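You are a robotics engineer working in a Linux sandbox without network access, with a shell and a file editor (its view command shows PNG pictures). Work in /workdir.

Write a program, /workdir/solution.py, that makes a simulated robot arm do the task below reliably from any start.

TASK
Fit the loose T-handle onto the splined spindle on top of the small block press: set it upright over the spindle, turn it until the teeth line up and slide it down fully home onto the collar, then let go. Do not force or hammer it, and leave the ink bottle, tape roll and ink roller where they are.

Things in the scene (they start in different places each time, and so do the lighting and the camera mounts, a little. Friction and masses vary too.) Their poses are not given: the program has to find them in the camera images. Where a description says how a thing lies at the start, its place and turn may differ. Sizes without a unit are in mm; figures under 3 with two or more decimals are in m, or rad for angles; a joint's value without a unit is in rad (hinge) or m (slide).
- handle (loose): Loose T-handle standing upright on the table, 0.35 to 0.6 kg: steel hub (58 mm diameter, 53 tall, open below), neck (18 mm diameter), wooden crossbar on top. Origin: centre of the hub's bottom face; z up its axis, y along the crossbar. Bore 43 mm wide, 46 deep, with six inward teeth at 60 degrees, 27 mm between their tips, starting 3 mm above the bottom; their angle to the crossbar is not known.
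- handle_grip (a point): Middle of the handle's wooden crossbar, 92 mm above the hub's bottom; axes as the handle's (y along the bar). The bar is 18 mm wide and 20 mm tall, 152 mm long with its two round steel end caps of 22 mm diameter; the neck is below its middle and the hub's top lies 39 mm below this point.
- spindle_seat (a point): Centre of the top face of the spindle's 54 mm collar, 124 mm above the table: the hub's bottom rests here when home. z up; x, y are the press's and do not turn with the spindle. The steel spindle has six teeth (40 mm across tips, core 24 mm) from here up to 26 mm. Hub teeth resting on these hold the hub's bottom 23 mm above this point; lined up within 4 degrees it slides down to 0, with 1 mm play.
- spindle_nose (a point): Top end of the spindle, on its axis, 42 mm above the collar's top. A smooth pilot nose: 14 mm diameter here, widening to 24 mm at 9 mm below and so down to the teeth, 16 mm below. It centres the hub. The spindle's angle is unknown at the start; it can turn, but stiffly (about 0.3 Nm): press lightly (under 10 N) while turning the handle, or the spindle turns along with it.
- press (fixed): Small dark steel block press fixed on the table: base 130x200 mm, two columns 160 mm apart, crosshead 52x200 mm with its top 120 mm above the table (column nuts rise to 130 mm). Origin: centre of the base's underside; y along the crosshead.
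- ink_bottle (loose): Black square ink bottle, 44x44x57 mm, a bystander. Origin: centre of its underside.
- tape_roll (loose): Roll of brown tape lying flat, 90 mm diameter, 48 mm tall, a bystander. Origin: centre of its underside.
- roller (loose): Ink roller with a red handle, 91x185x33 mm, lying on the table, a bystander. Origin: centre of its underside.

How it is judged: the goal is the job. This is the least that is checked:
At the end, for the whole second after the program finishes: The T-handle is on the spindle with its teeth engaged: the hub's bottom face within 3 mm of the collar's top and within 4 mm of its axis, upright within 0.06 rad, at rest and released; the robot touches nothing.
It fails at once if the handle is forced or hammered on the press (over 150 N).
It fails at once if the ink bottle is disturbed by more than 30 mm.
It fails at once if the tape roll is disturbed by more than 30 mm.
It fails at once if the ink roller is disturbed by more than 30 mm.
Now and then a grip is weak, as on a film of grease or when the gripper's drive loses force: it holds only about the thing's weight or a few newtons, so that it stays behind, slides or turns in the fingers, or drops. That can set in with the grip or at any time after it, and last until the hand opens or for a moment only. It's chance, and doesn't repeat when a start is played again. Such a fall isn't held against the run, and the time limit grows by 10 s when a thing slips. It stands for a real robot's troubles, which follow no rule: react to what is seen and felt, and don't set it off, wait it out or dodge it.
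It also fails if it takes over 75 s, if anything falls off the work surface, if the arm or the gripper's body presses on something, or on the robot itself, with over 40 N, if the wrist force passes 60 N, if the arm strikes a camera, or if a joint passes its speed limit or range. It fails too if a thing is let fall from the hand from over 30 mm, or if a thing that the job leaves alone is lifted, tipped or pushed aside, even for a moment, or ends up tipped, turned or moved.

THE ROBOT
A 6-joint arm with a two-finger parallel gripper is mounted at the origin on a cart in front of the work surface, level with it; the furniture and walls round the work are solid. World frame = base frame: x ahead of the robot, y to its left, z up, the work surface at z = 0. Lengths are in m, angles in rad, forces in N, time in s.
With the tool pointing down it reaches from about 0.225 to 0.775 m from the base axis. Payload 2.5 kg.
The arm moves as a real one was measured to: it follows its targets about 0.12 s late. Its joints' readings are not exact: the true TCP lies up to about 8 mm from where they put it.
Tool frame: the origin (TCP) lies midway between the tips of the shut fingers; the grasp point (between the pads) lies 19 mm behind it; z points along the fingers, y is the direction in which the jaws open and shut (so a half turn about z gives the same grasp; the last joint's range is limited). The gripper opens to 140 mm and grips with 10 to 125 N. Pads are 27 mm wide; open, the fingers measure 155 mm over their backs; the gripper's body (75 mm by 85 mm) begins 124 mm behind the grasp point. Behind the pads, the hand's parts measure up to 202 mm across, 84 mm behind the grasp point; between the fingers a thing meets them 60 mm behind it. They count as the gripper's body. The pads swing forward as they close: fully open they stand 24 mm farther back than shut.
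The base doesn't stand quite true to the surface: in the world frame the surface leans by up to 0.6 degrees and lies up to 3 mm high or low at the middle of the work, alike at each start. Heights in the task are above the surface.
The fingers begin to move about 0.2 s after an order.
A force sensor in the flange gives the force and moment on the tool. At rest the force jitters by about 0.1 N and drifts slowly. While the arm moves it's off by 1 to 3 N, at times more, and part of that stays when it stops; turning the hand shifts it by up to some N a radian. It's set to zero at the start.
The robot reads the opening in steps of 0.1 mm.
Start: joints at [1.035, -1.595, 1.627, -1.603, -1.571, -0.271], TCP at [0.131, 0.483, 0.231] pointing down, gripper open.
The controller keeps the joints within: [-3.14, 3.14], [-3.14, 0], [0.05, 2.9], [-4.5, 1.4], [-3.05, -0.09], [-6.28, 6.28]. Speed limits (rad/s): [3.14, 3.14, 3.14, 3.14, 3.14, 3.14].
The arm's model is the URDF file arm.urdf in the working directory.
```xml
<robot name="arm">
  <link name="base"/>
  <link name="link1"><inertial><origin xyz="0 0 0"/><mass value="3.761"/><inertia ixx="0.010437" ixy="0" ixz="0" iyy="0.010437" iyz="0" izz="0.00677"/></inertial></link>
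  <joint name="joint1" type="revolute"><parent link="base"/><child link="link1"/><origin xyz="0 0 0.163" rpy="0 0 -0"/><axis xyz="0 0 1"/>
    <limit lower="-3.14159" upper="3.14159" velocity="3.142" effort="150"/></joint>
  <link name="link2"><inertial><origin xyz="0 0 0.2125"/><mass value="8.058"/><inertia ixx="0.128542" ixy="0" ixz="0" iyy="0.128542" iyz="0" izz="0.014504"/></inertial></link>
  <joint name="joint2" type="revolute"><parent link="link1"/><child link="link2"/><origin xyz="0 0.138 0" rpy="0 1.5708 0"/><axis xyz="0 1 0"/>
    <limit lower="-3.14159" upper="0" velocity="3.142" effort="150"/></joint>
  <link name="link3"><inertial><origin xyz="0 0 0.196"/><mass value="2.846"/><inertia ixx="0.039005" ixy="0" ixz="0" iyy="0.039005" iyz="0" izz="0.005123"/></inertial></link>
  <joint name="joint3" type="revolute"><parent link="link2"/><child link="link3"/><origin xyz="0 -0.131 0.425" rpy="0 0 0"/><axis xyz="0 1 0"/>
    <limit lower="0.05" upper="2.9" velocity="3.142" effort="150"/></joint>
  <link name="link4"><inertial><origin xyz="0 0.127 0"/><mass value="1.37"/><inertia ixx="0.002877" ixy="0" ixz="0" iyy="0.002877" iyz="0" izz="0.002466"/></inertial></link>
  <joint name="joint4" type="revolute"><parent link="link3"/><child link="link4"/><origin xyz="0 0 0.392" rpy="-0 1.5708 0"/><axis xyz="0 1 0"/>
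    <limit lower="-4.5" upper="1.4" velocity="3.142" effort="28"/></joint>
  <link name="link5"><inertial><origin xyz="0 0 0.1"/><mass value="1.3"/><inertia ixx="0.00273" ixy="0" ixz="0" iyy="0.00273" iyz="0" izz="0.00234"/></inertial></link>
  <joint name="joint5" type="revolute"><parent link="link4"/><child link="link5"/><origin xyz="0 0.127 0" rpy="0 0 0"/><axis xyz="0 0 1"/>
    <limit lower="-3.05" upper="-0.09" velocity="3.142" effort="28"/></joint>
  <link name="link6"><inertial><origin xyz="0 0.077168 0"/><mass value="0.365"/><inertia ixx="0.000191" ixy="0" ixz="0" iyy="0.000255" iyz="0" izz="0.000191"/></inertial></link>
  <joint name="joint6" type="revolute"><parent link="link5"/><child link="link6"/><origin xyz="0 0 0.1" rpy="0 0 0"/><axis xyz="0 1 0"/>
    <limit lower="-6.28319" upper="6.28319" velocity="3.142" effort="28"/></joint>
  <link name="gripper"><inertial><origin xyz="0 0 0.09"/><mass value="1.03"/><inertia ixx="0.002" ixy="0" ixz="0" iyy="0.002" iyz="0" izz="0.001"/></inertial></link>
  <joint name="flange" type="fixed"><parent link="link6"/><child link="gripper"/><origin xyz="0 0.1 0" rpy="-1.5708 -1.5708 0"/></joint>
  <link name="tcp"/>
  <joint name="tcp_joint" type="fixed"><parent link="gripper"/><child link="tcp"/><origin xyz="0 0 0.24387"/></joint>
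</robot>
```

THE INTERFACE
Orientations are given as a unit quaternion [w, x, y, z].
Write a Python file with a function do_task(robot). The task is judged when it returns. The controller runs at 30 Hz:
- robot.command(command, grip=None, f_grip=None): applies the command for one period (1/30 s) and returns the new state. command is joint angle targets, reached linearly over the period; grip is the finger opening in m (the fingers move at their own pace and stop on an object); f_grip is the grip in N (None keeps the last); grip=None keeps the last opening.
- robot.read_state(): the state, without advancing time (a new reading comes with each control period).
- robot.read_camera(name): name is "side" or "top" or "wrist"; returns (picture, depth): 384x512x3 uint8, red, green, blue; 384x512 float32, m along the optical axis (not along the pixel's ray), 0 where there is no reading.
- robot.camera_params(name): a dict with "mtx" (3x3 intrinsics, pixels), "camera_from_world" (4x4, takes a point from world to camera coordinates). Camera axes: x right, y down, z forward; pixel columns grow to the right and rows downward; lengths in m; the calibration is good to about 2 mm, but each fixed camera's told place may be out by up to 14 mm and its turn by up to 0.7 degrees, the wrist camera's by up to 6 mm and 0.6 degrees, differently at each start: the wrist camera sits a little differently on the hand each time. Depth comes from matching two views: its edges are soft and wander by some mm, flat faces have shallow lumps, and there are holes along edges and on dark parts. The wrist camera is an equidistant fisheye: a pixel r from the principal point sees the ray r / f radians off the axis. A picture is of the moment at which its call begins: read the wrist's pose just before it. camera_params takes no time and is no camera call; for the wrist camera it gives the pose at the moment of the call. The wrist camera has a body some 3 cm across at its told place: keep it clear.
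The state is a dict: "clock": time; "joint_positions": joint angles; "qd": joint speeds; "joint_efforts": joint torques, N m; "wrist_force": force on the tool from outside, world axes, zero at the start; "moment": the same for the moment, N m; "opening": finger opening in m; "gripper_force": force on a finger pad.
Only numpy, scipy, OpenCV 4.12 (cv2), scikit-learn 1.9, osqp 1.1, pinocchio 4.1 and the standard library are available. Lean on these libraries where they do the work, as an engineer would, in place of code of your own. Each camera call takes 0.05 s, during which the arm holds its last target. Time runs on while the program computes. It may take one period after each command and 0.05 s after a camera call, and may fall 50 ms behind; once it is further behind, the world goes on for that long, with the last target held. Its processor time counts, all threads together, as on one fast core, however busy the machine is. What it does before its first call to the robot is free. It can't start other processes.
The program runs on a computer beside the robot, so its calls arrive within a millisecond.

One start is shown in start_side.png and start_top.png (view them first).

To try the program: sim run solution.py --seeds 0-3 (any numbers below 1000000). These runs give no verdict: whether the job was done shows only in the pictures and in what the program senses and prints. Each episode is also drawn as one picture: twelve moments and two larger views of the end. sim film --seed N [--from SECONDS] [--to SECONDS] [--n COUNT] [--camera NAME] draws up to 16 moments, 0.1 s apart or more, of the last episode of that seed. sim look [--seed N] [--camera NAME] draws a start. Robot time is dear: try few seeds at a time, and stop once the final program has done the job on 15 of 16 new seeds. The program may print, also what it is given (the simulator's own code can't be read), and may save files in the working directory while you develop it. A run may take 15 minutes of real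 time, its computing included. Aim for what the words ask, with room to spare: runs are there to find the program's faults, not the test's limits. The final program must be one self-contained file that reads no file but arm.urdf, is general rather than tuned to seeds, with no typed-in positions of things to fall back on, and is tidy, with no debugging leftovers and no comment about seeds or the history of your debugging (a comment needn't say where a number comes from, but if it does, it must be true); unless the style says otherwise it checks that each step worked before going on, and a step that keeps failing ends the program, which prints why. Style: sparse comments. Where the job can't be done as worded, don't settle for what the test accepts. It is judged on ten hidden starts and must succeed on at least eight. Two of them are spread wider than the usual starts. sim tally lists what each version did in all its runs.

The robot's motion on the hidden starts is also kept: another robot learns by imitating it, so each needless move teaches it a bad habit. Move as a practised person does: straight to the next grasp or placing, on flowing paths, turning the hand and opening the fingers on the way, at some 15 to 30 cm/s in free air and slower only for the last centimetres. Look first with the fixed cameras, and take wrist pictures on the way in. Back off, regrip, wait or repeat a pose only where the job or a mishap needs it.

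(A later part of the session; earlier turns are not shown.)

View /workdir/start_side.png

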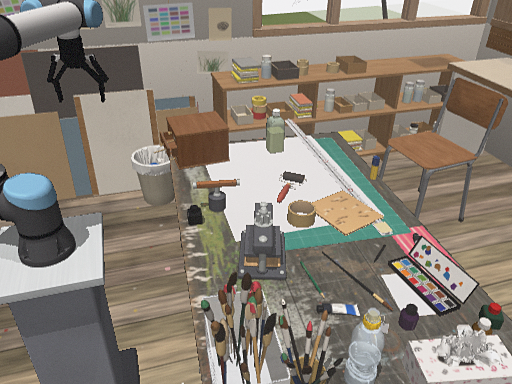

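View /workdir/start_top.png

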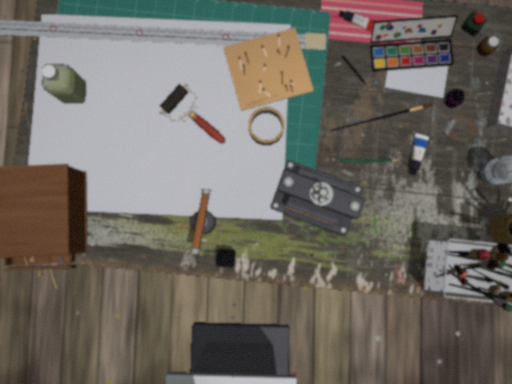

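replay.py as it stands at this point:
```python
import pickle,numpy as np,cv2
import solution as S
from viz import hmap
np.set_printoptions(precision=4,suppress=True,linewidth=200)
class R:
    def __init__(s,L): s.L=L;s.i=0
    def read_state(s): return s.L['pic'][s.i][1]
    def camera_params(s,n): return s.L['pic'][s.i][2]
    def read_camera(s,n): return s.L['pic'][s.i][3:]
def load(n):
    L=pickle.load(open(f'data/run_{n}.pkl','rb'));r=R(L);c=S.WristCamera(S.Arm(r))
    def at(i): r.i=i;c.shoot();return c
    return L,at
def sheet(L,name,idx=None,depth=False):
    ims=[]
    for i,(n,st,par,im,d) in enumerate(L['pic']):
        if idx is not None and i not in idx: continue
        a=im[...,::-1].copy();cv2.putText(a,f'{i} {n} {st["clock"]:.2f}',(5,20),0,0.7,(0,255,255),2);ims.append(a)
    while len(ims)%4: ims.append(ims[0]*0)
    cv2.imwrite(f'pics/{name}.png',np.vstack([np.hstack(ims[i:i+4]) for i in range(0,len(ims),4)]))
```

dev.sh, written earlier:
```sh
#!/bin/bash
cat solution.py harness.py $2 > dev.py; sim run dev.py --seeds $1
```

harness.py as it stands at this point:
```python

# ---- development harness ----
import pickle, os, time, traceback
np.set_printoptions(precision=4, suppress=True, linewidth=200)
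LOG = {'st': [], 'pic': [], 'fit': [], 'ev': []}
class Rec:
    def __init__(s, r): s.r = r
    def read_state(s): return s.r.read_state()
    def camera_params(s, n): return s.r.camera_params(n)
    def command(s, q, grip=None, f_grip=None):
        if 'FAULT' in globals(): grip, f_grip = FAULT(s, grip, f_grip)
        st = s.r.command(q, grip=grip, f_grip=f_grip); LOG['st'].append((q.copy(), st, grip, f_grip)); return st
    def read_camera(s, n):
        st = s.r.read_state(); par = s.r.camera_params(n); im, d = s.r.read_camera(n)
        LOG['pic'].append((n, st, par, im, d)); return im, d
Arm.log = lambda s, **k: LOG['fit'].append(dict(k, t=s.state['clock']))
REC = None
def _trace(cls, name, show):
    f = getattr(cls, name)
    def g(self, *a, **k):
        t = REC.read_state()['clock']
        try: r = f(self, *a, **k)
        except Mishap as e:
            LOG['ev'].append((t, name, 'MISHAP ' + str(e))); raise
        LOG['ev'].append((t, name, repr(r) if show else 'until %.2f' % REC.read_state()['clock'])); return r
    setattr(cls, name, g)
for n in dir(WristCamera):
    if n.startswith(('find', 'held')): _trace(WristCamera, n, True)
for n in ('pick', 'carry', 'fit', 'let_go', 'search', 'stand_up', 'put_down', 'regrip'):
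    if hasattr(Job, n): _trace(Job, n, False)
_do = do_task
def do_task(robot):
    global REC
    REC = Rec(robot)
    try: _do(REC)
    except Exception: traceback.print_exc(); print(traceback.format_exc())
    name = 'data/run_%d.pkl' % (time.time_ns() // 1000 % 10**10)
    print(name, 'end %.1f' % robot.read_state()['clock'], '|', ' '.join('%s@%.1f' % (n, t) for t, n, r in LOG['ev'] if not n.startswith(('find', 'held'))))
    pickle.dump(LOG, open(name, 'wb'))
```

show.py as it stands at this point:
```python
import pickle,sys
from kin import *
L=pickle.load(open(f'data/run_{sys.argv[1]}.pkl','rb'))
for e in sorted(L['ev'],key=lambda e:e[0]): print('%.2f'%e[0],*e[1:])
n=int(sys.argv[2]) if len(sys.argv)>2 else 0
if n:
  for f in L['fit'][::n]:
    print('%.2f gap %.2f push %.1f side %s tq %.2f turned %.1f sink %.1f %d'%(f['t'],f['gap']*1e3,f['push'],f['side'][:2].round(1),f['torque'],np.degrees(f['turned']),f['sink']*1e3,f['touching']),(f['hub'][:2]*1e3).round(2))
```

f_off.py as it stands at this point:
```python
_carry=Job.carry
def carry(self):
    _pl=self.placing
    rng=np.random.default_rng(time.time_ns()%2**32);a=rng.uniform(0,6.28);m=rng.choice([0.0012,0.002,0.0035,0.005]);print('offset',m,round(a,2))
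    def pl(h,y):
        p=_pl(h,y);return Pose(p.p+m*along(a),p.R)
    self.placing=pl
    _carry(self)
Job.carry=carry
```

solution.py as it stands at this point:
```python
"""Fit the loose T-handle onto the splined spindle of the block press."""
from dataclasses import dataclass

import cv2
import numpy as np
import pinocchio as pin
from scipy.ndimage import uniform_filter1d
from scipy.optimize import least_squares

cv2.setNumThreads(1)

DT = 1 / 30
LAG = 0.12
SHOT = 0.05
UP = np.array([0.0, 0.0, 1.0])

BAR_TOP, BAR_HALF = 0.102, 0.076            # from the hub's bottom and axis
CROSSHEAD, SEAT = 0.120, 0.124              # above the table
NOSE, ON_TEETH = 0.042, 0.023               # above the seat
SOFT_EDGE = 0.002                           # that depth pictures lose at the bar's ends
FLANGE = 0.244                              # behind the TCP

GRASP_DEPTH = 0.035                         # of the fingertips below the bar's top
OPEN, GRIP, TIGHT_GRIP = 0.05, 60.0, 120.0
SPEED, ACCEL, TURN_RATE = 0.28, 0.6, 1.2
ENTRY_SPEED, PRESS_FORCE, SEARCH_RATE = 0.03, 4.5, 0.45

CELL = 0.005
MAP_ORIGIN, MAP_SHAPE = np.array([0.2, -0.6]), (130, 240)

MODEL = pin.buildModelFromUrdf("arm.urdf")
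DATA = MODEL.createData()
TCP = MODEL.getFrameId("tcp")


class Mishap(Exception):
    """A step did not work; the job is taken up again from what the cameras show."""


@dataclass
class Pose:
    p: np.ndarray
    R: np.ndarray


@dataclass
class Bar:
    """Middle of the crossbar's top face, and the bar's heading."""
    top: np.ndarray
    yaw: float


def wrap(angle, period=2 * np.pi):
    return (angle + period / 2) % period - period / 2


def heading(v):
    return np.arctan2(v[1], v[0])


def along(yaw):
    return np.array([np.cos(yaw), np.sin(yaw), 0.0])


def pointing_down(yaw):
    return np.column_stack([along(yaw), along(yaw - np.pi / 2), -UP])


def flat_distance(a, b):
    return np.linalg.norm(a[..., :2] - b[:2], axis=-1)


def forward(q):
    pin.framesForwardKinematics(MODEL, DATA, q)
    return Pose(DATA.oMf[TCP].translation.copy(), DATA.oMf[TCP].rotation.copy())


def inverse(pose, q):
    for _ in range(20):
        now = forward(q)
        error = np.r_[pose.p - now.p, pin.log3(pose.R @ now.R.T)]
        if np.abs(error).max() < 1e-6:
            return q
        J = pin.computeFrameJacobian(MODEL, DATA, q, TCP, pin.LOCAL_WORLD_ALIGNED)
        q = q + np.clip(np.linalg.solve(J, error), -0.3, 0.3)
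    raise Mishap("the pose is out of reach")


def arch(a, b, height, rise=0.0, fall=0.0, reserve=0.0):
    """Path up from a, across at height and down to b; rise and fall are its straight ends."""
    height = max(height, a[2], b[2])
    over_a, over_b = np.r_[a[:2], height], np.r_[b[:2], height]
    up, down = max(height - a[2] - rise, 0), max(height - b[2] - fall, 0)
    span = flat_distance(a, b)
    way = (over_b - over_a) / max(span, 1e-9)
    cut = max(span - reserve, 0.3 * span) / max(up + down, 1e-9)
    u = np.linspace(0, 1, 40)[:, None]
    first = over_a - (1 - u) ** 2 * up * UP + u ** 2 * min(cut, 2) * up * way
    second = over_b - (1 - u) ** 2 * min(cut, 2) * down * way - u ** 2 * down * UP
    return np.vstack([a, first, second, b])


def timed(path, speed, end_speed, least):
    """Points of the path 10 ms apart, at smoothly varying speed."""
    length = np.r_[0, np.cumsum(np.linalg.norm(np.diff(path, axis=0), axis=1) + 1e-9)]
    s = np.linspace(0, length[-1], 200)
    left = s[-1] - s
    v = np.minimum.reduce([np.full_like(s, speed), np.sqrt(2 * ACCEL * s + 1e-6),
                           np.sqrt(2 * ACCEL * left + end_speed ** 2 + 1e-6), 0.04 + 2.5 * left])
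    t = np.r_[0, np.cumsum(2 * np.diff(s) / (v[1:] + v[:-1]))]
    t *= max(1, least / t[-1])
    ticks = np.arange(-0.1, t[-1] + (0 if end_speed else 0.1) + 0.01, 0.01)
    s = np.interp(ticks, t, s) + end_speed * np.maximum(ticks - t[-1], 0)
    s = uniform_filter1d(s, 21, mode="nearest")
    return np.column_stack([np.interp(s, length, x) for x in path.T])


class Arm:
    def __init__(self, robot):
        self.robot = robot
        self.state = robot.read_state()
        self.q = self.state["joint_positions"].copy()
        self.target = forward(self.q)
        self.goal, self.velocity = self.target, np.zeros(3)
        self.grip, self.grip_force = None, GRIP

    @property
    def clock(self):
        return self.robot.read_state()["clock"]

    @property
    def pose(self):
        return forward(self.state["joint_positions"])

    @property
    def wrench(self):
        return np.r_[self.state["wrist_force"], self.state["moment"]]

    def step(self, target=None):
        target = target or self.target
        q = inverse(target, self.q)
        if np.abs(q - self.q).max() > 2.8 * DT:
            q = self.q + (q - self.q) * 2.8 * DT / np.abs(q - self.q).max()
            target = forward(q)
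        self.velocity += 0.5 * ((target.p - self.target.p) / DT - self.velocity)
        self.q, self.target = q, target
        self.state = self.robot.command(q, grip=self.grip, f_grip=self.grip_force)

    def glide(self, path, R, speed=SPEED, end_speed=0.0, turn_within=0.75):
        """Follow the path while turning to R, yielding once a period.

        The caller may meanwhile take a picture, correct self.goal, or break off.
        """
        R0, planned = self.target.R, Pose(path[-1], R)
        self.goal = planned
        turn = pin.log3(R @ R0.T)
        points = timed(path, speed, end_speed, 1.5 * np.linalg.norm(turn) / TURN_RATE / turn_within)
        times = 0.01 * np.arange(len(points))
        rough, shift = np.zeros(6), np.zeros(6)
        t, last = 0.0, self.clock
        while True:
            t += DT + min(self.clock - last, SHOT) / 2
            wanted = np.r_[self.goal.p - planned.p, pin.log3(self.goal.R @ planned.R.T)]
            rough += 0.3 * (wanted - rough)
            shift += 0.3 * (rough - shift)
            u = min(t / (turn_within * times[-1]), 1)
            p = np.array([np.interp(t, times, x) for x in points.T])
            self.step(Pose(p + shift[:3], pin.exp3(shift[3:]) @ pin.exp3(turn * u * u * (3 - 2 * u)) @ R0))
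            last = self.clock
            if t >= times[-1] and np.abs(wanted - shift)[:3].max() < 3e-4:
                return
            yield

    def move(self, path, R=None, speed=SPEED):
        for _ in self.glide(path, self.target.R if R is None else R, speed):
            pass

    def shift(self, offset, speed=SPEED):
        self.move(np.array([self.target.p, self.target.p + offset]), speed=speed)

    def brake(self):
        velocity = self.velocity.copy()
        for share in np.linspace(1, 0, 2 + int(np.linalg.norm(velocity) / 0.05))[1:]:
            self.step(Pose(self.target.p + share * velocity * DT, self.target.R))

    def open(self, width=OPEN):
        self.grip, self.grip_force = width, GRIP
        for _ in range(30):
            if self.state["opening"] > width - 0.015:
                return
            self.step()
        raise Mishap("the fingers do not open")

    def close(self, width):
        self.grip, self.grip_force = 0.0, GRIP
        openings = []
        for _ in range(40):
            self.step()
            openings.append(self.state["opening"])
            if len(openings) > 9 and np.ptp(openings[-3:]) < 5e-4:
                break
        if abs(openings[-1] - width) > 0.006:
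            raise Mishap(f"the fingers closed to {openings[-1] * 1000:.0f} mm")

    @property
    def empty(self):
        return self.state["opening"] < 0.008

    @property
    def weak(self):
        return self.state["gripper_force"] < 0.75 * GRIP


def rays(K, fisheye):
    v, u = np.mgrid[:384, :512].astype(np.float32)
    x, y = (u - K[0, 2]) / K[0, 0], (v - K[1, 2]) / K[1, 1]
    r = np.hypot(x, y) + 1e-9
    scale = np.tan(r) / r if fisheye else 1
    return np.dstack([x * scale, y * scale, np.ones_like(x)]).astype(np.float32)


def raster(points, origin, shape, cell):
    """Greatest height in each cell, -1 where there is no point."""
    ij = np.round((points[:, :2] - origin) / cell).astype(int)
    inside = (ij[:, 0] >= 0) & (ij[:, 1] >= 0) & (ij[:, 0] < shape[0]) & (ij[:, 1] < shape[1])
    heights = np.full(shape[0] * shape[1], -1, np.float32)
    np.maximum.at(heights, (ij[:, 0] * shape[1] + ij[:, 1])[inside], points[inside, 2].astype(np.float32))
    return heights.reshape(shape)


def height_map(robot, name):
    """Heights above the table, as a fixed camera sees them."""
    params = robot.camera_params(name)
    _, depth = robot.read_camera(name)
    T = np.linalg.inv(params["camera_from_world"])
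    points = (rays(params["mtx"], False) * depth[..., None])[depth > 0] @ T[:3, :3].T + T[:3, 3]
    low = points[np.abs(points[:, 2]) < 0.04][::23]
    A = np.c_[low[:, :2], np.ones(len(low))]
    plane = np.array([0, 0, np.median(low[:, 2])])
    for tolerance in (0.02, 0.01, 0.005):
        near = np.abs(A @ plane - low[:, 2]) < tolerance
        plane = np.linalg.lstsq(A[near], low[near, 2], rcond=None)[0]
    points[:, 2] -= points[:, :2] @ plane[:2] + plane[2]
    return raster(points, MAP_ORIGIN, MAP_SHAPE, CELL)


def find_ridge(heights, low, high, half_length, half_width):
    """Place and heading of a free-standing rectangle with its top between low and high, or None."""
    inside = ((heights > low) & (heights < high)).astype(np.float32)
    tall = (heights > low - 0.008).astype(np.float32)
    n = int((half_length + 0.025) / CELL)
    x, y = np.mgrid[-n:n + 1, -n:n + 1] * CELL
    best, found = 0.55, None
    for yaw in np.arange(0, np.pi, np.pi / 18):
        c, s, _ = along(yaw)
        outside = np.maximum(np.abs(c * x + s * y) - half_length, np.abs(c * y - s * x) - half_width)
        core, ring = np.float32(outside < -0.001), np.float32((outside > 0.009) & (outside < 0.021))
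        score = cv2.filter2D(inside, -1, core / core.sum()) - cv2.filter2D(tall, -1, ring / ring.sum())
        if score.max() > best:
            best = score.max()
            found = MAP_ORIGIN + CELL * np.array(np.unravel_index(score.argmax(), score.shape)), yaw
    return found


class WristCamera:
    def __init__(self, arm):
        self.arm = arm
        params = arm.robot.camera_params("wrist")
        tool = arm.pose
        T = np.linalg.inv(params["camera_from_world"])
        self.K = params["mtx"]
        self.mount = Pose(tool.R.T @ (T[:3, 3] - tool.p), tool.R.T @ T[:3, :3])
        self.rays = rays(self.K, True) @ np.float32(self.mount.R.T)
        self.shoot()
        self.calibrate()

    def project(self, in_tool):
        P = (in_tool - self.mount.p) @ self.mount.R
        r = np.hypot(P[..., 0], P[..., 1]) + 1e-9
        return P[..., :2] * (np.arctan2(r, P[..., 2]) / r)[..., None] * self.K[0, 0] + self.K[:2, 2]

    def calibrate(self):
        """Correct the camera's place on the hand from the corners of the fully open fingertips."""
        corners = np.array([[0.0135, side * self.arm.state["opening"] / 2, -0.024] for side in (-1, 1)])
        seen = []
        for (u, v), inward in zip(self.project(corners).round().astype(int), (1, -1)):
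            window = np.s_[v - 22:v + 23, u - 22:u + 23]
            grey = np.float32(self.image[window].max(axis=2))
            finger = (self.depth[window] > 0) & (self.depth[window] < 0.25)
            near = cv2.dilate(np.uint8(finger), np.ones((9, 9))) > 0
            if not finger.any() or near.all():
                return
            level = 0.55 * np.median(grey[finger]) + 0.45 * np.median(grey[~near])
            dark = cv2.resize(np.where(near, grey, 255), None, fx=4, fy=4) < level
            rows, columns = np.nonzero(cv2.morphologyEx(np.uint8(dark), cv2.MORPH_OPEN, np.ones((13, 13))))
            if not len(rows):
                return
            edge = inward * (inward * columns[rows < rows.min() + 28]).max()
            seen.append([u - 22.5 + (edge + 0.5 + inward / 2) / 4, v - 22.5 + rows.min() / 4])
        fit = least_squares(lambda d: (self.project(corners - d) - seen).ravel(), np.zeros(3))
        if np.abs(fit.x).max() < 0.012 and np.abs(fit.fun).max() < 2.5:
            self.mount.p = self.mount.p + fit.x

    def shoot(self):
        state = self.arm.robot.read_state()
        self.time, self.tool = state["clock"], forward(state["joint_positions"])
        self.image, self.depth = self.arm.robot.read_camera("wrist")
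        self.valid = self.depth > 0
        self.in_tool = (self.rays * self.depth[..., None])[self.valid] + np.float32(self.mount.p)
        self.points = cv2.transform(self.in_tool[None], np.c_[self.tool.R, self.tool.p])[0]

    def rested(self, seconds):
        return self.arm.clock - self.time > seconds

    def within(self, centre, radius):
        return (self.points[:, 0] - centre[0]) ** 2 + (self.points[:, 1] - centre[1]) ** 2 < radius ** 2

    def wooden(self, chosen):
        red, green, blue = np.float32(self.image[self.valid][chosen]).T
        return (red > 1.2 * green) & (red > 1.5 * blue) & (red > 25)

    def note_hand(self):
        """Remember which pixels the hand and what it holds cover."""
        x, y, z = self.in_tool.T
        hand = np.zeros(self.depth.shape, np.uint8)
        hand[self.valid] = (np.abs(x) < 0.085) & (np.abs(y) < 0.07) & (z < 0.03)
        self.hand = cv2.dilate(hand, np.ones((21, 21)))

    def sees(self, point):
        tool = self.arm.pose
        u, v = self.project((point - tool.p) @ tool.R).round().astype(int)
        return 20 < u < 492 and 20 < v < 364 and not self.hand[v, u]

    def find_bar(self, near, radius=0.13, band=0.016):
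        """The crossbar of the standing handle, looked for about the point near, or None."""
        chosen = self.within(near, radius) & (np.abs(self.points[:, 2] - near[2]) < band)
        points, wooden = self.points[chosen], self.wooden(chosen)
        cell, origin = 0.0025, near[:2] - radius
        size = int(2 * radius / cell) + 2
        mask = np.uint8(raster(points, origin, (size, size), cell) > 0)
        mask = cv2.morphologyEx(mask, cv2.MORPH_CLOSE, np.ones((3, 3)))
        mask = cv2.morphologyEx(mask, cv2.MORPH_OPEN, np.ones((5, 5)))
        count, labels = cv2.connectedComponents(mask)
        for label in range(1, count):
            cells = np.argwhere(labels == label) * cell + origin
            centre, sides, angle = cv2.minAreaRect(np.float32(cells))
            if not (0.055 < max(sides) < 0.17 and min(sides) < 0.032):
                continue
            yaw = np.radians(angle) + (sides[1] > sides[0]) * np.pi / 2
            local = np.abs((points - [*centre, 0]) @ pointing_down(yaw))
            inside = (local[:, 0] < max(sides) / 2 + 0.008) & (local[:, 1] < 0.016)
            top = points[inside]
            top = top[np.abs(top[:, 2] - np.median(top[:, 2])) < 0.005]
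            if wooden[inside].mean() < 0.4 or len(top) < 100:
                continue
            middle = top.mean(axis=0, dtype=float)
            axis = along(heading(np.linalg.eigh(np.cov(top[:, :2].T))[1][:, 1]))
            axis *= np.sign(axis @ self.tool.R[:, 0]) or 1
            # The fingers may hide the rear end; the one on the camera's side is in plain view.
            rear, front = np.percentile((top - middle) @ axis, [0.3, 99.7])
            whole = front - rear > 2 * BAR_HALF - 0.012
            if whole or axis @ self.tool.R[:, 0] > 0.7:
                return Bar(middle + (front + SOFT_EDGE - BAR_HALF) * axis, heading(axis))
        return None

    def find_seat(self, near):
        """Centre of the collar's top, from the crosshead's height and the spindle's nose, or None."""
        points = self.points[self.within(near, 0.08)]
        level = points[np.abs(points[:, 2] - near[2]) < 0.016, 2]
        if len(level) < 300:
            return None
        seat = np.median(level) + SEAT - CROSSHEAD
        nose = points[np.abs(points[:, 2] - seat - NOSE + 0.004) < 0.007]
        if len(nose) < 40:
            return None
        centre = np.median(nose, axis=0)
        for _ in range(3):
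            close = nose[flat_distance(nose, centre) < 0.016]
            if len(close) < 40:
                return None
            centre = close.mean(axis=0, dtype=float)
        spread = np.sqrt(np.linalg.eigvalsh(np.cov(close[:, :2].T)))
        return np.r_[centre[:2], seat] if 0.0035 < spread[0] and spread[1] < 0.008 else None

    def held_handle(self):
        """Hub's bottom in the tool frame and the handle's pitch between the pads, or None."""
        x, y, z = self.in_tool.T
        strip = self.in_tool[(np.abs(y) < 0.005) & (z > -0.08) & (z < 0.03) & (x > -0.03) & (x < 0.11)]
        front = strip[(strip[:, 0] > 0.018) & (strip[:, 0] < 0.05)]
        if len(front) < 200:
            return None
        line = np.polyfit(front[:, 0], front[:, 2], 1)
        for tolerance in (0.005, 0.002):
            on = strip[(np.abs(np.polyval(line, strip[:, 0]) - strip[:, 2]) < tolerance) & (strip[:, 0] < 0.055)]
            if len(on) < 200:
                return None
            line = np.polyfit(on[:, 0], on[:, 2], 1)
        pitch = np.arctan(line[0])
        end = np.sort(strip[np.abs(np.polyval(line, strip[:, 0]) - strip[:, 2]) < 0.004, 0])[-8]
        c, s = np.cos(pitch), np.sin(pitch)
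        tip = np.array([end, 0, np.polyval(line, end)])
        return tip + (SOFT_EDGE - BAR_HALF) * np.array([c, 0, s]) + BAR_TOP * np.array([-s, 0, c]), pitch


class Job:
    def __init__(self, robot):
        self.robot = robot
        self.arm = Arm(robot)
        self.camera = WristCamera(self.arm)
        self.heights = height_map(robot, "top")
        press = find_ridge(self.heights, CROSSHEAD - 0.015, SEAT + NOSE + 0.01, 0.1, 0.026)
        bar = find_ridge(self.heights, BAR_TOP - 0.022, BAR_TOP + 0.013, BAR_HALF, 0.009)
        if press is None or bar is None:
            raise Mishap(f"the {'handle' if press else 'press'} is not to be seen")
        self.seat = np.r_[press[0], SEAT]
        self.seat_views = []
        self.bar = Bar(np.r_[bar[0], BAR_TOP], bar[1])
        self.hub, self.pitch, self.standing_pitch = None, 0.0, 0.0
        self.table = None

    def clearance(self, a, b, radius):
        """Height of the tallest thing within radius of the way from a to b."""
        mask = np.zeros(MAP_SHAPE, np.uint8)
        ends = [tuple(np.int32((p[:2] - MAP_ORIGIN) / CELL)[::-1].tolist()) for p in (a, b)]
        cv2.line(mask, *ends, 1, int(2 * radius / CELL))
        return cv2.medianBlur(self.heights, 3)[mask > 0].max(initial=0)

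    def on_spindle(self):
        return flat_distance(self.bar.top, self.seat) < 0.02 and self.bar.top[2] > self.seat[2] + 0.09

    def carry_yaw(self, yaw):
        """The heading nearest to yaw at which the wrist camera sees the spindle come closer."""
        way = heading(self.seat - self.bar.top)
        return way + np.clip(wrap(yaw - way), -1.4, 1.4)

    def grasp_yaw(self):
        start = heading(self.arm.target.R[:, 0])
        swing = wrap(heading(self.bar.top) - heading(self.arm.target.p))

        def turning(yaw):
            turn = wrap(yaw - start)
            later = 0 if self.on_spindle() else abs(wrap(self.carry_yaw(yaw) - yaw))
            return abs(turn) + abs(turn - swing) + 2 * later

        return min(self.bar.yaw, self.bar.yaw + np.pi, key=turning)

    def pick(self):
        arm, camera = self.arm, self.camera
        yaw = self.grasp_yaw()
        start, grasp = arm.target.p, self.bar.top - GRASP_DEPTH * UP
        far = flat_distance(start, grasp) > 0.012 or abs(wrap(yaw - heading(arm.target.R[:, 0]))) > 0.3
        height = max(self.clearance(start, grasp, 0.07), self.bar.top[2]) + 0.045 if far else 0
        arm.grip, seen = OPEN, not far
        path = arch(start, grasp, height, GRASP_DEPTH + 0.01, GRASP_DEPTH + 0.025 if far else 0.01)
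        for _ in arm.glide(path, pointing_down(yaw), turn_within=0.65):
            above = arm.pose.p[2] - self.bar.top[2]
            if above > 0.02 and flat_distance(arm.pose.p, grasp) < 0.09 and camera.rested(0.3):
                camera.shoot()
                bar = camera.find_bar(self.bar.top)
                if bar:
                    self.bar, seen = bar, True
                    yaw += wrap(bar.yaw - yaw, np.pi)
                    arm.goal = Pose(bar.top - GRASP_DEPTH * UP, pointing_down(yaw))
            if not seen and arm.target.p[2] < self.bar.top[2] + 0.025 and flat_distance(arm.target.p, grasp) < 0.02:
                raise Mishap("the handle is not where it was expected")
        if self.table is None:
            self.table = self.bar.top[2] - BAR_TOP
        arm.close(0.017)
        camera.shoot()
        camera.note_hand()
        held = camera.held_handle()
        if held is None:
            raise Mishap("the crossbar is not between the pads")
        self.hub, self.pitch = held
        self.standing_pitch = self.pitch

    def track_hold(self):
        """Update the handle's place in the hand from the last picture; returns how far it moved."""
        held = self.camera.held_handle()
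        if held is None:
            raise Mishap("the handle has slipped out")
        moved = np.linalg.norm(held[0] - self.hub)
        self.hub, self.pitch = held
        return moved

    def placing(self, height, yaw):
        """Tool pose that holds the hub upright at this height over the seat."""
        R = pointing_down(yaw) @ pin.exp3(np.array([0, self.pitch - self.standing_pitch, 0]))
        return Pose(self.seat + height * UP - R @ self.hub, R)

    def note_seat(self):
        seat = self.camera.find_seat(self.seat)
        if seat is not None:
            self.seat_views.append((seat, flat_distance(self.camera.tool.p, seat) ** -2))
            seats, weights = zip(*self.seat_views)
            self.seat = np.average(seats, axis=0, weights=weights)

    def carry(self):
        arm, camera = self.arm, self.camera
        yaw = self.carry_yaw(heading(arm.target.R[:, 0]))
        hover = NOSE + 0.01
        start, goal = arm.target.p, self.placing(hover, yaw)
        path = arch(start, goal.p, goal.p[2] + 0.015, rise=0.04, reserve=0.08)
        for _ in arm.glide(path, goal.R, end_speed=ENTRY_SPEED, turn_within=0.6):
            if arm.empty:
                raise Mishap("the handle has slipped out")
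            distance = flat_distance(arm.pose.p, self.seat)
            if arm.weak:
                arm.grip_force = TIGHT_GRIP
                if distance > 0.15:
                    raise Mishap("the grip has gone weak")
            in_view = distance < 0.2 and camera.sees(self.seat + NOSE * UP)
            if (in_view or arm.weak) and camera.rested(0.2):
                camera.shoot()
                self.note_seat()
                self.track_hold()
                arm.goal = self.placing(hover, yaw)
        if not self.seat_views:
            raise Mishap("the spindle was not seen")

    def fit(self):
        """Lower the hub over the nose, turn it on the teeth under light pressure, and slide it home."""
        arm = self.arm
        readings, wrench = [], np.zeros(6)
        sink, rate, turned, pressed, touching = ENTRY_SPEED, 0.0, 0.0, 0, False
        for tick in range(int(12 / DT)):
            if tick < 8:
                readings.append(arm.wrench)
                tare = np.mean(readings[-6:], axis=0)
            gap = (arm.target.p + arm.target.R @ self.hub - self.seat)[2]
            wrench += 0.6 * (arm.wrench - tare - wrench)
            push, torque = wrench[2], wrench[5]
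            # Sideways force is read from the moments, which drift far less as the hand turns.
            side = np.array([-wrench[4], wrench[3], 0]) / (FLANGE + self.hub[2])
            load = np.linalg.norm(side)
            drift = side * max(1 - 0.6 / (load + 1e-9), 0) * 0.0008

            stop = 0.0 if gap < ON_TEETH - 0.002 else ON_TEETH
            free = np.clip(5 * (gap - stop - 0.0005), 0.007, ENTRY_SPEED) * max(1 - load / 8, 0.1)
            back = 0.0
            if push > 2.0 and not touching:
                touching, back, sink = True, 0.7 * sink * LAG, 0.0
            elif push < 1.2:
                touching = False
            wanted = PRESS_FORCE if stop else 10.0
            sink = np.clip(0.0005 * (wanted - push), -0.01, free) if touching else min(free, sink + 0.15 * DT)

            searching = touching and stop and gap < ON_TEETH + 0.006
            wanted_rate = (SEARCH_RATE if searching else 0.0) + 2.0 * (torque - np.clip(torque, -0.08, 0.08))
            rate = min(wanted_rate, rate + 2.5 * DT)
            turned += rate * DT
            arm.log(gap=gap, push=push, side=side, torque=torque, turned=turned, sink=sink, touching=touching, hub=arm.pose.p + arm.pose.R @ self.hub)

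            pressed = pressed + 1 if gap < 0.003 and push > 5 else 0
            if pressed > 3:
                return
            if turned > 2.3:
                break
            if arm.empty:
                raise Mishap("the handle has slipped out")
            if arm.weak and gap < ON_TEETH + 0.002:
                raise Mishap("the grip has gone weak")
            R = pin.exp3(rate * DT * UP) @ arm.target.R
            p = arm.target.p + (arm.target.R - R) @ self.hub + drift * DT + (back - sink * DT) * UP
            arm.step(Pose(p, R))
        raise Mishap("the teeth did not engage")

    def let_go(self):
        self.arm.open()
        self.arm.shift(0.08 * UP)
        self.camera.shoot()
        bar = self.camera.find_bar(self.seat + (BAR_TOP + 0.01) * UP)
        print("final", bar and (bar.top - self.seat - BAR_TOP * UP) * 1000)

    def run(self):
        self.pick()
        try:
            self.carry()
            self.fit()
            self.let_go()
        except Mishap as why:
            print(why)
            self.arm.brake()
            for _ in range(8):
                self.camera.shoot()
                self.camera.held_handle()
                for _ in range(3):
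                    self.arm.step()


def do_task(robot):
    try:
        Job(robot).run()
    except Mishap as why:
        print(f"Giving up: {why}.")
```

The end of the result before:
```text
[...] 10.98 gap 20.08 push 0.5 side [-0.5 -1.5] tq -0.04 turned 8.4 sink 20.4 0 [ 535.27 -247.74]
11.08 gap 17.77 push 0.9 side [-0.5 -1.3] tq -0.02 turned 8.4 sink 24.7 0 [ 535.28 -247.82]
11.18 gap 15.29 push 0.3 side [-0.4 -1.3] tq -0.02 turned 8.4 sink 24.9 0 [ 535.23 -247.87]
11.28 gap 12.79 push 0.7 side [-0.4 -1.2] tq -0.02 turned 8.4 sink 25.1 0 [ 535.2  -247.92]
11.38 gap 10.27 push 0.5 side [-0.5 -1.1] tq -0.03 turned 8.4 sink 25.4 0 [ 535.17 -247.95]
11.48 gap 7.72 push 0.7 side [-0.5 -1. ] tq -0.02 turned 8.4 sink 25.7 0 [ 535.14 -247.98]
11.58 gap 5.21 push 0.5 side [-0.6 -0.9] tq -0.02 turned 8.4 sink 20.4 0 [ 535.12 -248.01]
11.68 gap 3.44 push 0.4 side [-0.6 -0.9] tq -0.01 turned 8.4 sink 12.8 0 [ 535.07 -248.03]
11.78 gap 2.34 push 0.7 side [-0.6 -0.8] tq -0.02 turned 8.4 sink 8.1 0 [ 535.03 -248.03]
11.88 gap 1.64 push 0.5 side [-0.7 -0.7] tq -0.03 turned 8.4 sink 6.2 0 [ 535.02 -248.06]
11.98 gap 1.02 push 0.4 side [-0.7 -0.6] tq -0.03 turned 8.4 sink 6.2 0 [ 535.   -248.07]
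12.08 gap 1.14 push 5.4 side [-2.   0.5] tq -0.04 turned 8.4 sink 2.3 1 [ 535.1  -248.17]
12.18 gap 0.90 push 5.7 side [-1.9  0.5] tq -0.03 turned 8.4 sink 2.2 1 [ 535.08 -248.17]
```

```bash
cd /workdir; cat > t_nose.py <<'E'
from replay import *
import glob,re
rows=[]
for f in sorted(glob.glob('data/run_*.pkl')):
    n=f[9:-4];L,at=load(n)
    ev=[e for e in L['ev'] if e[1]=='let_go']
    if not ev: continue
    seats=[e for e in L['ev'] if e[1]=='find_seat' and e[2]!='None']
    seat=eval(seats[-1][2].replace('array','np.array'))
    c=at(len(L['pic'])-1);b=c.find_bar(seat+.102*S.UP)
    if b is None: continue
    t0=[e for e in L['ev'] if e[1]=='carry'][0][0];t1=[e for e in L['ev'] if e[1]=='fit'][0][0]
    for i,p in enumerate(L['pic']):
        if not t0<p[1]['clock']<t1: continue
        c=at(i);s=c.find_seat(seat)
        if s is None: continue
        P=c.points[c.within(s,.016)];P=P[np.abs(P[:,2]-s[2]-.038)<.007];m=P.mean(0)
        eye=c.tool.p+c.tool.R@c.mount.p;ray=(m-eye)/(eye-m)[2];u=ray[:2]/np.linalg.norm(ray[:2])
        e=(s-b.top)[:2]*1e3
        rows.append([np.linalg.norm(ray[:2]),e@u,e@[-u[1],u[0]],(m[2]-s[2])*1e3,*ray[:2],*e]);print(n,np.round(rows[-1],2),len(P))
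r=np.array(rows);A=r[:,4:6].ravel();y=r[:,6:8].ravel();k=A@y/(A@A);print(k,y.std(),(y-k*A).std())
E
python3 t_nose.py
```

```text
7641708147 [ 0.46 -3.65  1.16 38.07  0.05  0.46 -1.57 -3.49] 305
7641708147 [ 0.28 -1.97  0.48 38.05  0.01  0.28 -0.55 -1.95] 308
7641708147 [ 0.1  -1.23  1.11 38.78 -0.03  0.1  -0.66 -1.52] 318
7645705910 [ 0.46 -1.84 -0.34 38.08  0.24  0.39 -0.69 -1.74] 268
7645705910 [ 0.31 -0.98 -0.39 38.47  0.22  0.23 -0.4  -0.98] 317
7880324359 [ 0.63 -3.57  0.29 37.65 -0.19 -0.61  1.33  3.33] 212
7880324359 [ 0.49 -2.26  0.21 37.53 -0.19 -0.45  1.09  1.99] 247
7880324359 [ 0.37 -1.04  0.12 38.53 -0.22 -0.29  0.72  0.76] 284
7881243755 [ 0.68 -0.68 -1.01 37.82 -0.24 -0.64 -0.71  0.99] 204
7881243755 [ 0.53  0.07 -1.52 37.97 -0.24 -0.47 -1.38  0.62] 264
7881243755 [ 0.39  0.21 -0.67 38.25 -0.24 -0.31 -0.67  0.23] 304
7881243755 [ 0.3   1.2   0.29 38.43 -0.24 -0.18 -0.77 -0.97] 288
7882748512 [ 0.68 -1.69 -0.34 37.85 -0.16 -0.66  0.05  1.72] 233
7882748512 [ 0.52 -1.16 -0.35 37.95 -0.18 -0.49  0.07  1.21] 289
7882748512 [ 0.4  -0.89  0.25 38.33 -0.21 -0.35  0.67  0.64] 303
7882748512 [ 0.31 -0.64  0.39 38.94 -0.22 -0.22  0.73  0.17] 302
7907428240 [ 0.38 -2.99  0.15 38.17  0.03  0.37 -0.36 -2.97] 278
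7907428240 [ 0.21 -1.41  0.24 38.48  0.02  0.21 -0.39 -1.38] 277
7907428240 [ 0.06 -1.03  0.46 38.73  0.02  0.05 -0.79 -0.81] 317
7912656658 [ 0.46 -1.62 -1.71 37.97 -0.1  -0.45 -1.32  1.94] 308
7912656658 [ 0.29 -0.45 -1.19 38.55 -0.11 -0.27 -0.93  0.86] 273
-3.0942711578923605 1.3353323602088651 0.7814438368325847
```

```bash
cd /workdir; python3 - <<'E'
s=open('solution.py').read()
def rep(a,b):
    global s
    assert s.count(a)==1,a
    s=s.replace(a,b)
def between(a,b,new):
    global s
    i=s.index(a);j=s.index(b,i) if b else len(s);s=s[:i]+new+s[j:]
rep("[0.0135, side * self.arm.state[\"opening\"] / 2, -0.024]","[0.0118, side * self.arm.state[\"opening\"] / 2, -0.026]")
rep("""        return np.r_[centre[:2], seat] if 0.0035 < spread[0] and spread[1] < 0.008 else None
""","""        if spread[0] < 0.0035 or spread[1] > 0.008:
            return None
        # Only the nose's near side shows; its axis lies a little farther along the ray.
        ray = centre - self.tool.p - self.tool.R @ self.mount.p
        return np.r_[centre[:2] - 0.003 * ray[:2] / ray[2], seat]
""")
rep("""    @property
    def weak(self):""","""    @property
    def holding(self):
        return self.grip == 0 and not self.empty

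    @property
    def weak(self):""")
rep("SOFT_EDGE = ","PLAY = 0.0012                               # of the hub on the spindle's core, to each side\nSOFT_EDGE = ")
rep("class Job:",'''def stripe(a, b, radius):
    """Cells of the height map within radius of the line from a to b."""
    mask = np.zeros(MAP_SHAPE, np.uint8)
    ends = [np.round((p[:2] - MAP_ORIGIN) / CELL).astype(int)[::-1].tolist() for p in (a, b)]
    return cv2.line(mask, *ends, 1, int(2 * radius / CELL)) > 0


def beyond(vector, dead_band):
    return vector * max(1 - dead_band / (np.linalg.norm(vector) + 1e-9), 0)


class Touch:
    """Small moves of the held hub, and the contact forces on it. Starts with the hub hanging free."""

    def __init__(self, arm, hub, floor, sink):
        self.arm, self.hub, self.floor = arm, hub, floor
        self.sink, self.rate, self.turned = sink, 0.0, 0.0
        self.zero, self.wrench, self.touching = arm.wrench, np.zeros(6), False
        readings = []
        for _ in range(6):
            self.move()
            readings.append(arm.wrench)
        self.zero, self.wrench = np.mean(readings, axis=0), np.zeros(6)

    @property
    def gap(self):
        return (self.arm.target.p + self.arm.target.R @ self.hub)[2] - self.floor

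    @property
    def push(self):
        return self.wrench[2]

    @property
    def side(self):
        """Sideways force, read from the moments, which drift far less as the hand turns."""
        return np.array([-self.wrench[4], self.wrench[3], 0]) / (FLANGE + self.hub[2])

    def speed_to(self, level):
        return np.clip(5 * (self.gap - level - 0.0005), 0.007, ENTRY_SPEED)

    def move(self, slide=0.0, rate=0.0):
        arm, torque = self.arm, self.wrench[5]
        self.rate += np.clip(rate + 2 * (torque - np.clip(torque, -0.08, 0.08)) - self.rate, -0.1, 0.1)
        self.turned += self.rate * DT
        R = pin.exp3(self.rate * DT * UP) @ arm.target.R
        arm.step(Pose(arm.target.p + (arm.target.R - R) @ self.hub + (slide - self.sink * UP) * DT, R))
        self.wrench += 0.6 * (arm.wrench - self.zero - self.wrench)
        arm.log(gap=self.gap, push=self.push, side=self.side, torque=torque, turned=self.turned, sink=self.sink, touching=self.touching, hub=arm.pose.p + arm.pose.R @ self.hub)
        if arm.empty:
            raise Mishap("the handle has slipped out")

    def lower(self, speed, force, slide=0.0, rate=0.0):
        """One period of sinking at speed or, once the hub bears on something, pressing with force."""
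        load = np.linalg.norm(self.side)
        bearing = self.push > (1.2 if self.touching else 2.0) and (self.touching or self.push > min(load, 5))
        if bearing and not self.touching:
            self.sink *= -0.7 * LAG / DT        # takes back what the arm still lags behind
        elif bearing:
            self.sink = np.clip(0.0005 * (force - self.push), -0.01, speed)
        else:
            self.sink = min(speed * max(1 - load / 6, 0.15), max(self.sink, 0) + 0.15 * DT)
        self.touching = bearing
        self.move(slide, rate)


class Job:''')
between("        self.hub, self.pitch, self.standing_pitch = None","    def on_spindle",'''        self.hub, self.pitch, self.standing_pitch = None, 0.0, 0.0
        self.table, self.sense = None, -1
        ends = self.bar.top + np.outer([-1, 1], along(self.bar.yaw)) * BAR_HALF
        self.heights[stripe(*ends, 0.02) | stripe(self.bar.top, self.bar.top, 0.045)] = 0
        self.heights = cv2.medianBlur(self.heights, 3)

    def clearance(self, a, b, radius):
        """Height of the tallest thing within radius of the way from a to b."""
        return self.heights[stripe(a, b, radius)].max(initial=0)

    def free_spot(self, near):
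        """The nearest place where the handle can stand on the table and be grasped."""
        def room(blocked):
            return cv2.distanceTransform(np.uint8(~blocked), cv2.DIST_L2, 3) * CELL

        off_table = cv2.morphologyEx(np.uint8(self.heights < -0.03), cv2.MORPH_OPEN, np.ones((7, 7))) > 0
        free = (room(off_table | (self.heights > 0.014)) > 0.06) & (room(self.heights > 0.075) > 0.115)
        spots = np.argwhere(free) * CELL + MAP_ORIGIN
        reach = np.linalg.norm(spots, axis=1)
        spots = spots[(reach > 0.35) & (reach < 0.72)]
        if not len(spots):
            raise Mishap("there is no room on the table")
        return np.r_[spots[flat_distance(spots, near).argmin()], self.table]

    def hub_position(self):
        return self.arm.target.p + self.arm.target.R @ self.hub

''')
between("    def track_hold",None,'''    def track_hold(self):
        """Update the handle's place in the hand from the last picture; returns how far it moved."""
        held = self.camera.held_handle()
        if held is None:
            raise Mishap("the handle has slipped out")
        moved = np.linalg.norm(held[0] - self.hub)
        share = 1 if moved > 0.0015 else 0.4
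        self.hub = self.hub + share * (held[0] - self.hub)
        self.pitch += share * (held[1] - self.pitch)
        return moved

    def placing(self, hub, yaw):
        """Tool pose that holds the handle upright with the hub's bottom at this point."""
        R = pointing_down(yaw) @ pin.exp3(np.array([0, self.pitch - self.standing_pitch, 0]))
        return Pose(hub - R @ self.hub, R)

    def note_seat(self):
        seat = self.camera.find_seat(self.seat)
        if seat is not None:
            self.seat_views.append((seat, 1 / max(flat_distance(self.camera.tool.p, seat), 0.08) ** 2))
            seats, weights = zip(*self.seat_views)
            self.seat = np.average(seats, axis=0, weights=weights)

    def carry(self):
        arm, camera = self.arm, self.camera
        yaw = self.carry_yaw(heading(arm.target.R[:, 0]))
        hover = (NOSE + 0.01) * UP
        start, goal = arm.target.p, self.placing(self.seat + hover, yaw)
        lifted, self.seat_views = False, self.seat_views[-1:]
        path = arch(start, goal.p, goal.p[2] + 0.015, rise=0.04, reserve=0.08)
        for _ in arm.glide(path, goal.R, end_speed=ENTRY_SPEED, turn_within=0.6):
            if arm.empty:
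                raise Mishap("the handle has slipped out")
            distance = flat_distance(arm.pose.p, self.seat)
            slipping = arm.weak
            in_view = distance < 0.2 and camera.sees(self.seat + NOSE * UP)
            lifting = not lifted and arm.pose.p[2] > start[2] + 0.012
            if (in_view or lifting or slipping or distance < 0.01) and camera.rested(0.25):
                camera.shoot()
                if in_view:
                    self.note_seat()
                slipping |= self.track_hold() > 0.004
                lifted |= lifting
                arm.goal = self.placing(self.seat + hover, yaw)
            if slipping:
                arm.grip_force = TIGHT_GRIP
                if distance > 0.15:
                    raise Mishap("the grip has gone weak")
        if not self.seat_views:
            raise Mishap("the spindle was not seen")

    def enter(self, touch):
        """Lower the hub over the nose onto the teeth; returns the sideways step that then centres it."""
        wall = np.zeros(3)
        for _ in range(int(5 / DT)):
            if touch.gap < ON_TEETH - 0.004 or (touch.touching and touch.gap < ON_TEETH + 0.004):
                return wall * PLAY / max(np.linalg.norm(wall), 0.2)
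            touch.lower(touch.speed_to(ON_TEETH), PRESS_FORCE, 0.0018 * beyond(touch.side, 0.3))
            if not touch.touching:
                wall += 0.25 * beyond(touch.side, 0.35) - 0.03 * wall
        raise Mishap("the hub does not go over the nose")

    def line_up(self, touch, centring):
        """Turn the handle under light pressure until its teeth sink in between the spindle's."""
        arm = self.arm
        crest = arm.pose.p[2]
        notch, stuck, resume = None, 0.0, 0.0
        for _ in range(int(14 / DT)):
            height, turned = arm.pose.p[2], self.sense * touch.turned
            if touch.gap < ON_TEETH - 0.005:
                return
            if arm.weak:
                raise Mishap("the grip has gone weak")
            if turned > 2.3:
                break
            crest = max(crest, height)
            if notch is None and turned >= resume and height < crest - 0.0004:
                notch, stuck = turned + 0.05, 0.0
            slide = 0.001 * beyond(touch.side, 1.2) + 5 * centring
            centring = centring * (1 - 5 * DT)
            rate = SEARCH_RATE if notch is None else np.clip(8 * (notch - turned), 0, SEARCH_RATE)
            if notch is not None and touch.touching:
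                # Lined up but riding off centre: circle within the play.
                stuck += DT
                if stuck > 0.5:
                    slide = slide + min(stuck - 0.5, 1) * 0.012 * along(7 * stuck)
                if stuck > 3:
                    notch, resume = None, turned + 0.25
            touch.lower(0.008 if height > crest - 0.002 else ENTRY_SPEED, PRESS_FORCE, slide, self.sense * rate)
        self.sense = -self.sense
        raise Mishap("the teeth did not engage")

    def slide_home(self, touch):
        pressed = 0
        for _ in range(int(5 / DT)):
            touch.lower(touch.speed_to(0), 9.0, 0.0012 * beyond(touch.side, 0.6))
            pressed = pressed + 1 if touch.gap < 0.003 and touch.push > 4.5 else 0
            if pressed > 3 or touch.gap < -0.005:
                return
        raise Mishap("the hub sticks on the way down")

    def fit(self, sink):
        touch = Touch(self.arm, self.hub, self.seat[2], sink)
        self.line_up(touch, self.enter(touch))
        self.slide_home(touch)

    def let_go(self):
        """Open the hand, withdraw, and check that the handle stands fully home."""
        self.arm.open()
        self.arm.shift(0.075 * UP)
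        self.camera.shoot()
        bar = self.camera.find_bar(self.seat + (BAR_TOP + 0.01) * UP)
        if bar is None or bar.top[2] - BAR_TOP - self.seat[2] > 0.003 or flat_distance(bar.top, self.seat) > 0.01:
            raise Mishap("the handle is not fully home")

    def put_down(self):
        """Stand the handle on the table, where it was taken from or on the nearest free spot."""
        arm, camera = self.arm, self.camera
        yaw, hub = heading(arm.target.R[:, 0]), self.hub_position()
        spot = self.free_spot(hub)
        if flat_distance(self.bar.top, hub) < flat_distance(spot, hub) + 0.02 and not self.on_spindle():
            spot = np.r_[self.bar.top[:2], self.table]
        if hub[2] > self.table + 0.012:
            goal = self.placing(spot + 0.008 * UP, yaw)
            height = self.clearance(hub, spot, 0.045) + 0.02 + arm.target.p[2] - hub[2]
            path = arch(arm.target.p, goal.p, height * (flat_distance(hub, spot) > 0.02), fall=0.04)
            for _ in arm.glide(path, goal.R, end_speed=0.015):
                if arm.empty:
                    raise Mishap("the handle has slipped out")
                if camera.rested(0.25):
                    camera.shoot()
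                    self.track_hold()
                    arm.goal = self.placing(spot + 0.008 * UP, yaw)
        if self.hub_position()[2] > self.table + 0.002:
            self.set_on_table(self.hub)

    def set_on_table(self, hub):
        touch = Touch(self.arm, hub, self.table, 0.01)
        while not touch.touching and touch.gap > -0.006:
            touch.lower(touch.speed_to(0), PRESS_FORCE)

    def search(self):
        """Find the handle again after it has left the hand."""
        arm, camera = self.arm, self.camera
        last, previous = arm.target.p, None
        for _ in range(6):
            camera.shoot()
            bar = (camera.find_bar(np.r_[last[:2], self.table + BAR_TOP], 0.25)
                   or camera.find_bar(self.seat + (BAR_TOP + 0.01) * UP, band=0.022))
            if bar and previous and np.linalg.norm(bar.top - previous.top) < 0.002:
                return bar
            previous = bar
            if bar is None and arm.target.p[2] < LOOK_HEIGHT - 0.02:
                arm.shift((LOOK_HEIGHT - arm.target.p[2]) * UP)
            for _ in range(4):
                arm.step()
        raise Mishap("the handle is lost")

    def recover(self):
        """Bring the handle to rest, open the hand, and find where the handle stands."""
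        arm, camera = self.arm, self.camera
        arm.brake()
        camera.shoot()
        held = arm.holding and camera.held_handle()
        if held:
            self.hub, self.pitch = held
            hub = self.hub_position()
            if flat_distance(hub, self.seat) > 0.01 or hub[2] > self.seat[2] + ON_TEETH + 0.006:
                self.put_down()
        arm.open()
        if held:
            top = self.hub_position() + BAR_TOP * UP
            self.bar = Bar(top, heading(arm.target.R[:, 0]))
        else:
            self.bar = self.search()

    def run(self):
        for attempt in range(ATTEMPTS):
            try:
                if attempt:
                    self.recover()
                self.pick()
                if self.on_spindle():
                    self.arm.shift(0.005 * UP)
                    self.fit(0.0)
                else:
                    self.carry()
                    self.fit(ENTRY_SPEED)
                self.let_go()
                print("The handle is home on the spindle.")
                return
            except Mishap as why:
                print(f"{self.arm.clock:.1f} s: {why}.")
        raise Mishap("too many mishaps")


def do_task(robot):
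    try:
        Job(robot).run()
    except Mishap as why:
        print(f"Giving up: {why}.")
''')
rep("\nCELL = ","LOOK_HEIGHT, ATTEMPTS = 0.24, 6\n\nCELL = ")
open('solution.py','w').write(s)
E
sed -i "s/'put_down', 'regrip'/'put_down', 'line_up', 'slide_home', 'recover'/" harness.py
cat >> harness.py <<'E'
_lg=Job.let_go
def let_go(self):
    _lg(self)
    b=self.camera.find_bar(self.seat + (BAR_TOP + 0.01) * UP)
    print('final',((b.top-self.seat-BAR_TOP*UP)*1e3).round(1),'views',len(self.seat_views),'mount',((self.camera.mount.p-[0.0699,-0.0207,-0.2246])*1e3).round(1))
Job.let_go=let_go
E
sed -i "s/(f\['hub'\]\[:2\]/(f['hub']/" show.py
sed -i 's/0.0012,0.002,0.0035,0.005/0.0013,0.0013,0.0016,0.004/' f_off.py
./dev.sh 16-21 f_off.py
```

```text
seed 16: ran (14.22 s, 0.08 s of it while the program computed)
  peaks (forces smoothed over 0.04 s; joint_speed as a share of its limit): {'wrist_N': 5.61, 'joint_speed': 0.21}
  printed:
    offset 0.004 3.87
    final [ 1.7  1.4 -0.9] views 3 mount [3.2 1.6 2.4]
    The handle is home on the spindle.
    data/run_8179939725.pkl end 12.9 | pick@0.2 carry@4.5 line_up@8.7 slide_home@10.1 fit@6.9 let_go@11.5
seed 17: ran (13.72 s, 0.12 s of it while the program computed)
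  peaks (forces smoothed over 0.04 s; joint_speed as a share of its limit): {'wrist_N': 6.51, 'joint_speed': 0.26}
  printed:
    offset 0.0016 1.47
    final [ 1.6  3.  -0.8] views 2 mount [-3.8  1.4  4.1]
    The handle is home on the spindle.
    data/run_8175616775.pkl end 12.4 | pick@0.2 carry@4.6 line_up@8.6 slide_home@9.6 fit@7.1 let_go@11.0
seed 18: ran (14.28 s, 0.08 s of it while the program computed)
  peaks (forces smoothed over 0.04 s; joint_speed as a share of its limit): {'wrist_N': 7.19, 'joint_speed': 0.27}
  printed:
    offset 0.0013 5.87
    final [-0.   0.1 -1.1] views 3 mount [3.3 0.  3.6]
    The handle is home on the spindle.
    data/run_8187429645.pkl end 13.0 | pick@0.2 carry@4.2 line_up@9.0 slide_home@10.0 fit@7.4 let_go@11.5
seed 19: ran (12.79 s, 0.14 s of it while the program computed)
  peaks (forces smoothed over 0.04 s; joint_speed as a share of its limit): {'wrist_N': 6.72, 'joint_speed': 0.23}
  printed:
    offset 0.0013 5.12
    final [ 1.  -0.6 -0.8] views 3 mount [ 0.5  3.7 -1.1]
    The handle is home on the spindle.
    data/run_8183671212.pkl end 11.5 | pick@0.2 carry@3.9 line_up@7.7 slide_home@8.7 fit@6.2 let_go@10.0
seed 20: ran (20.05 s, 0.08 s of it while the program computed)
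  peaks (forces smoothed over 0.04 s; joint_speed as a share of its limit): {'wrist_N': 6.9, 'joint_speed': 0.2}
  printed:
    offset 0.0016 4.79
    final [ 3.8 -0.2  0. ] views 3 mount [-0.2  0.7  1.3]
    The handle is home on the spindle.
    data/run_8210803216.pkl end 18.8 | pick@0.2 carry@3.8 line_up@8.5 slide_home@16.2 fit@7.1 let_go@17.3
seed 21: ran (21.7 s, 0.12 s of it while the program computed)
  peaks (forces smoothed over 0.04 s; joint_speed as a share of its limit): {'wrist_N': 7.16, 'joint_speed': 0.26}
  printed:
    offset 0.0016 5.45
    final [-0.8  1.6 -0.5] views 3 mount [-2.1  0.   1.2]
    The handle is home on the spindle.
    data/run_8215735735.pkl end 20.4 | pick@0.2 carry@5.4 line_up@9.9 slide_home@17.5 fit@8.6 let_go@18.9
seed 16 drawn, picture: /workdir/pics/film_32_16.png
seed 17 drawn, picture: /workdir/pics/film_32_17.png
seed 18 drawn, picture: /workdir/pics/film_32_18.png
seed 19 drawn, picture: /workdir/pics/film_32_19.png
seed 20 drawn, picture: /workdir/pics/film_32_20.png
seed 21 drawn, picture: /workdir/pics/film_32_21.png
6 run
```

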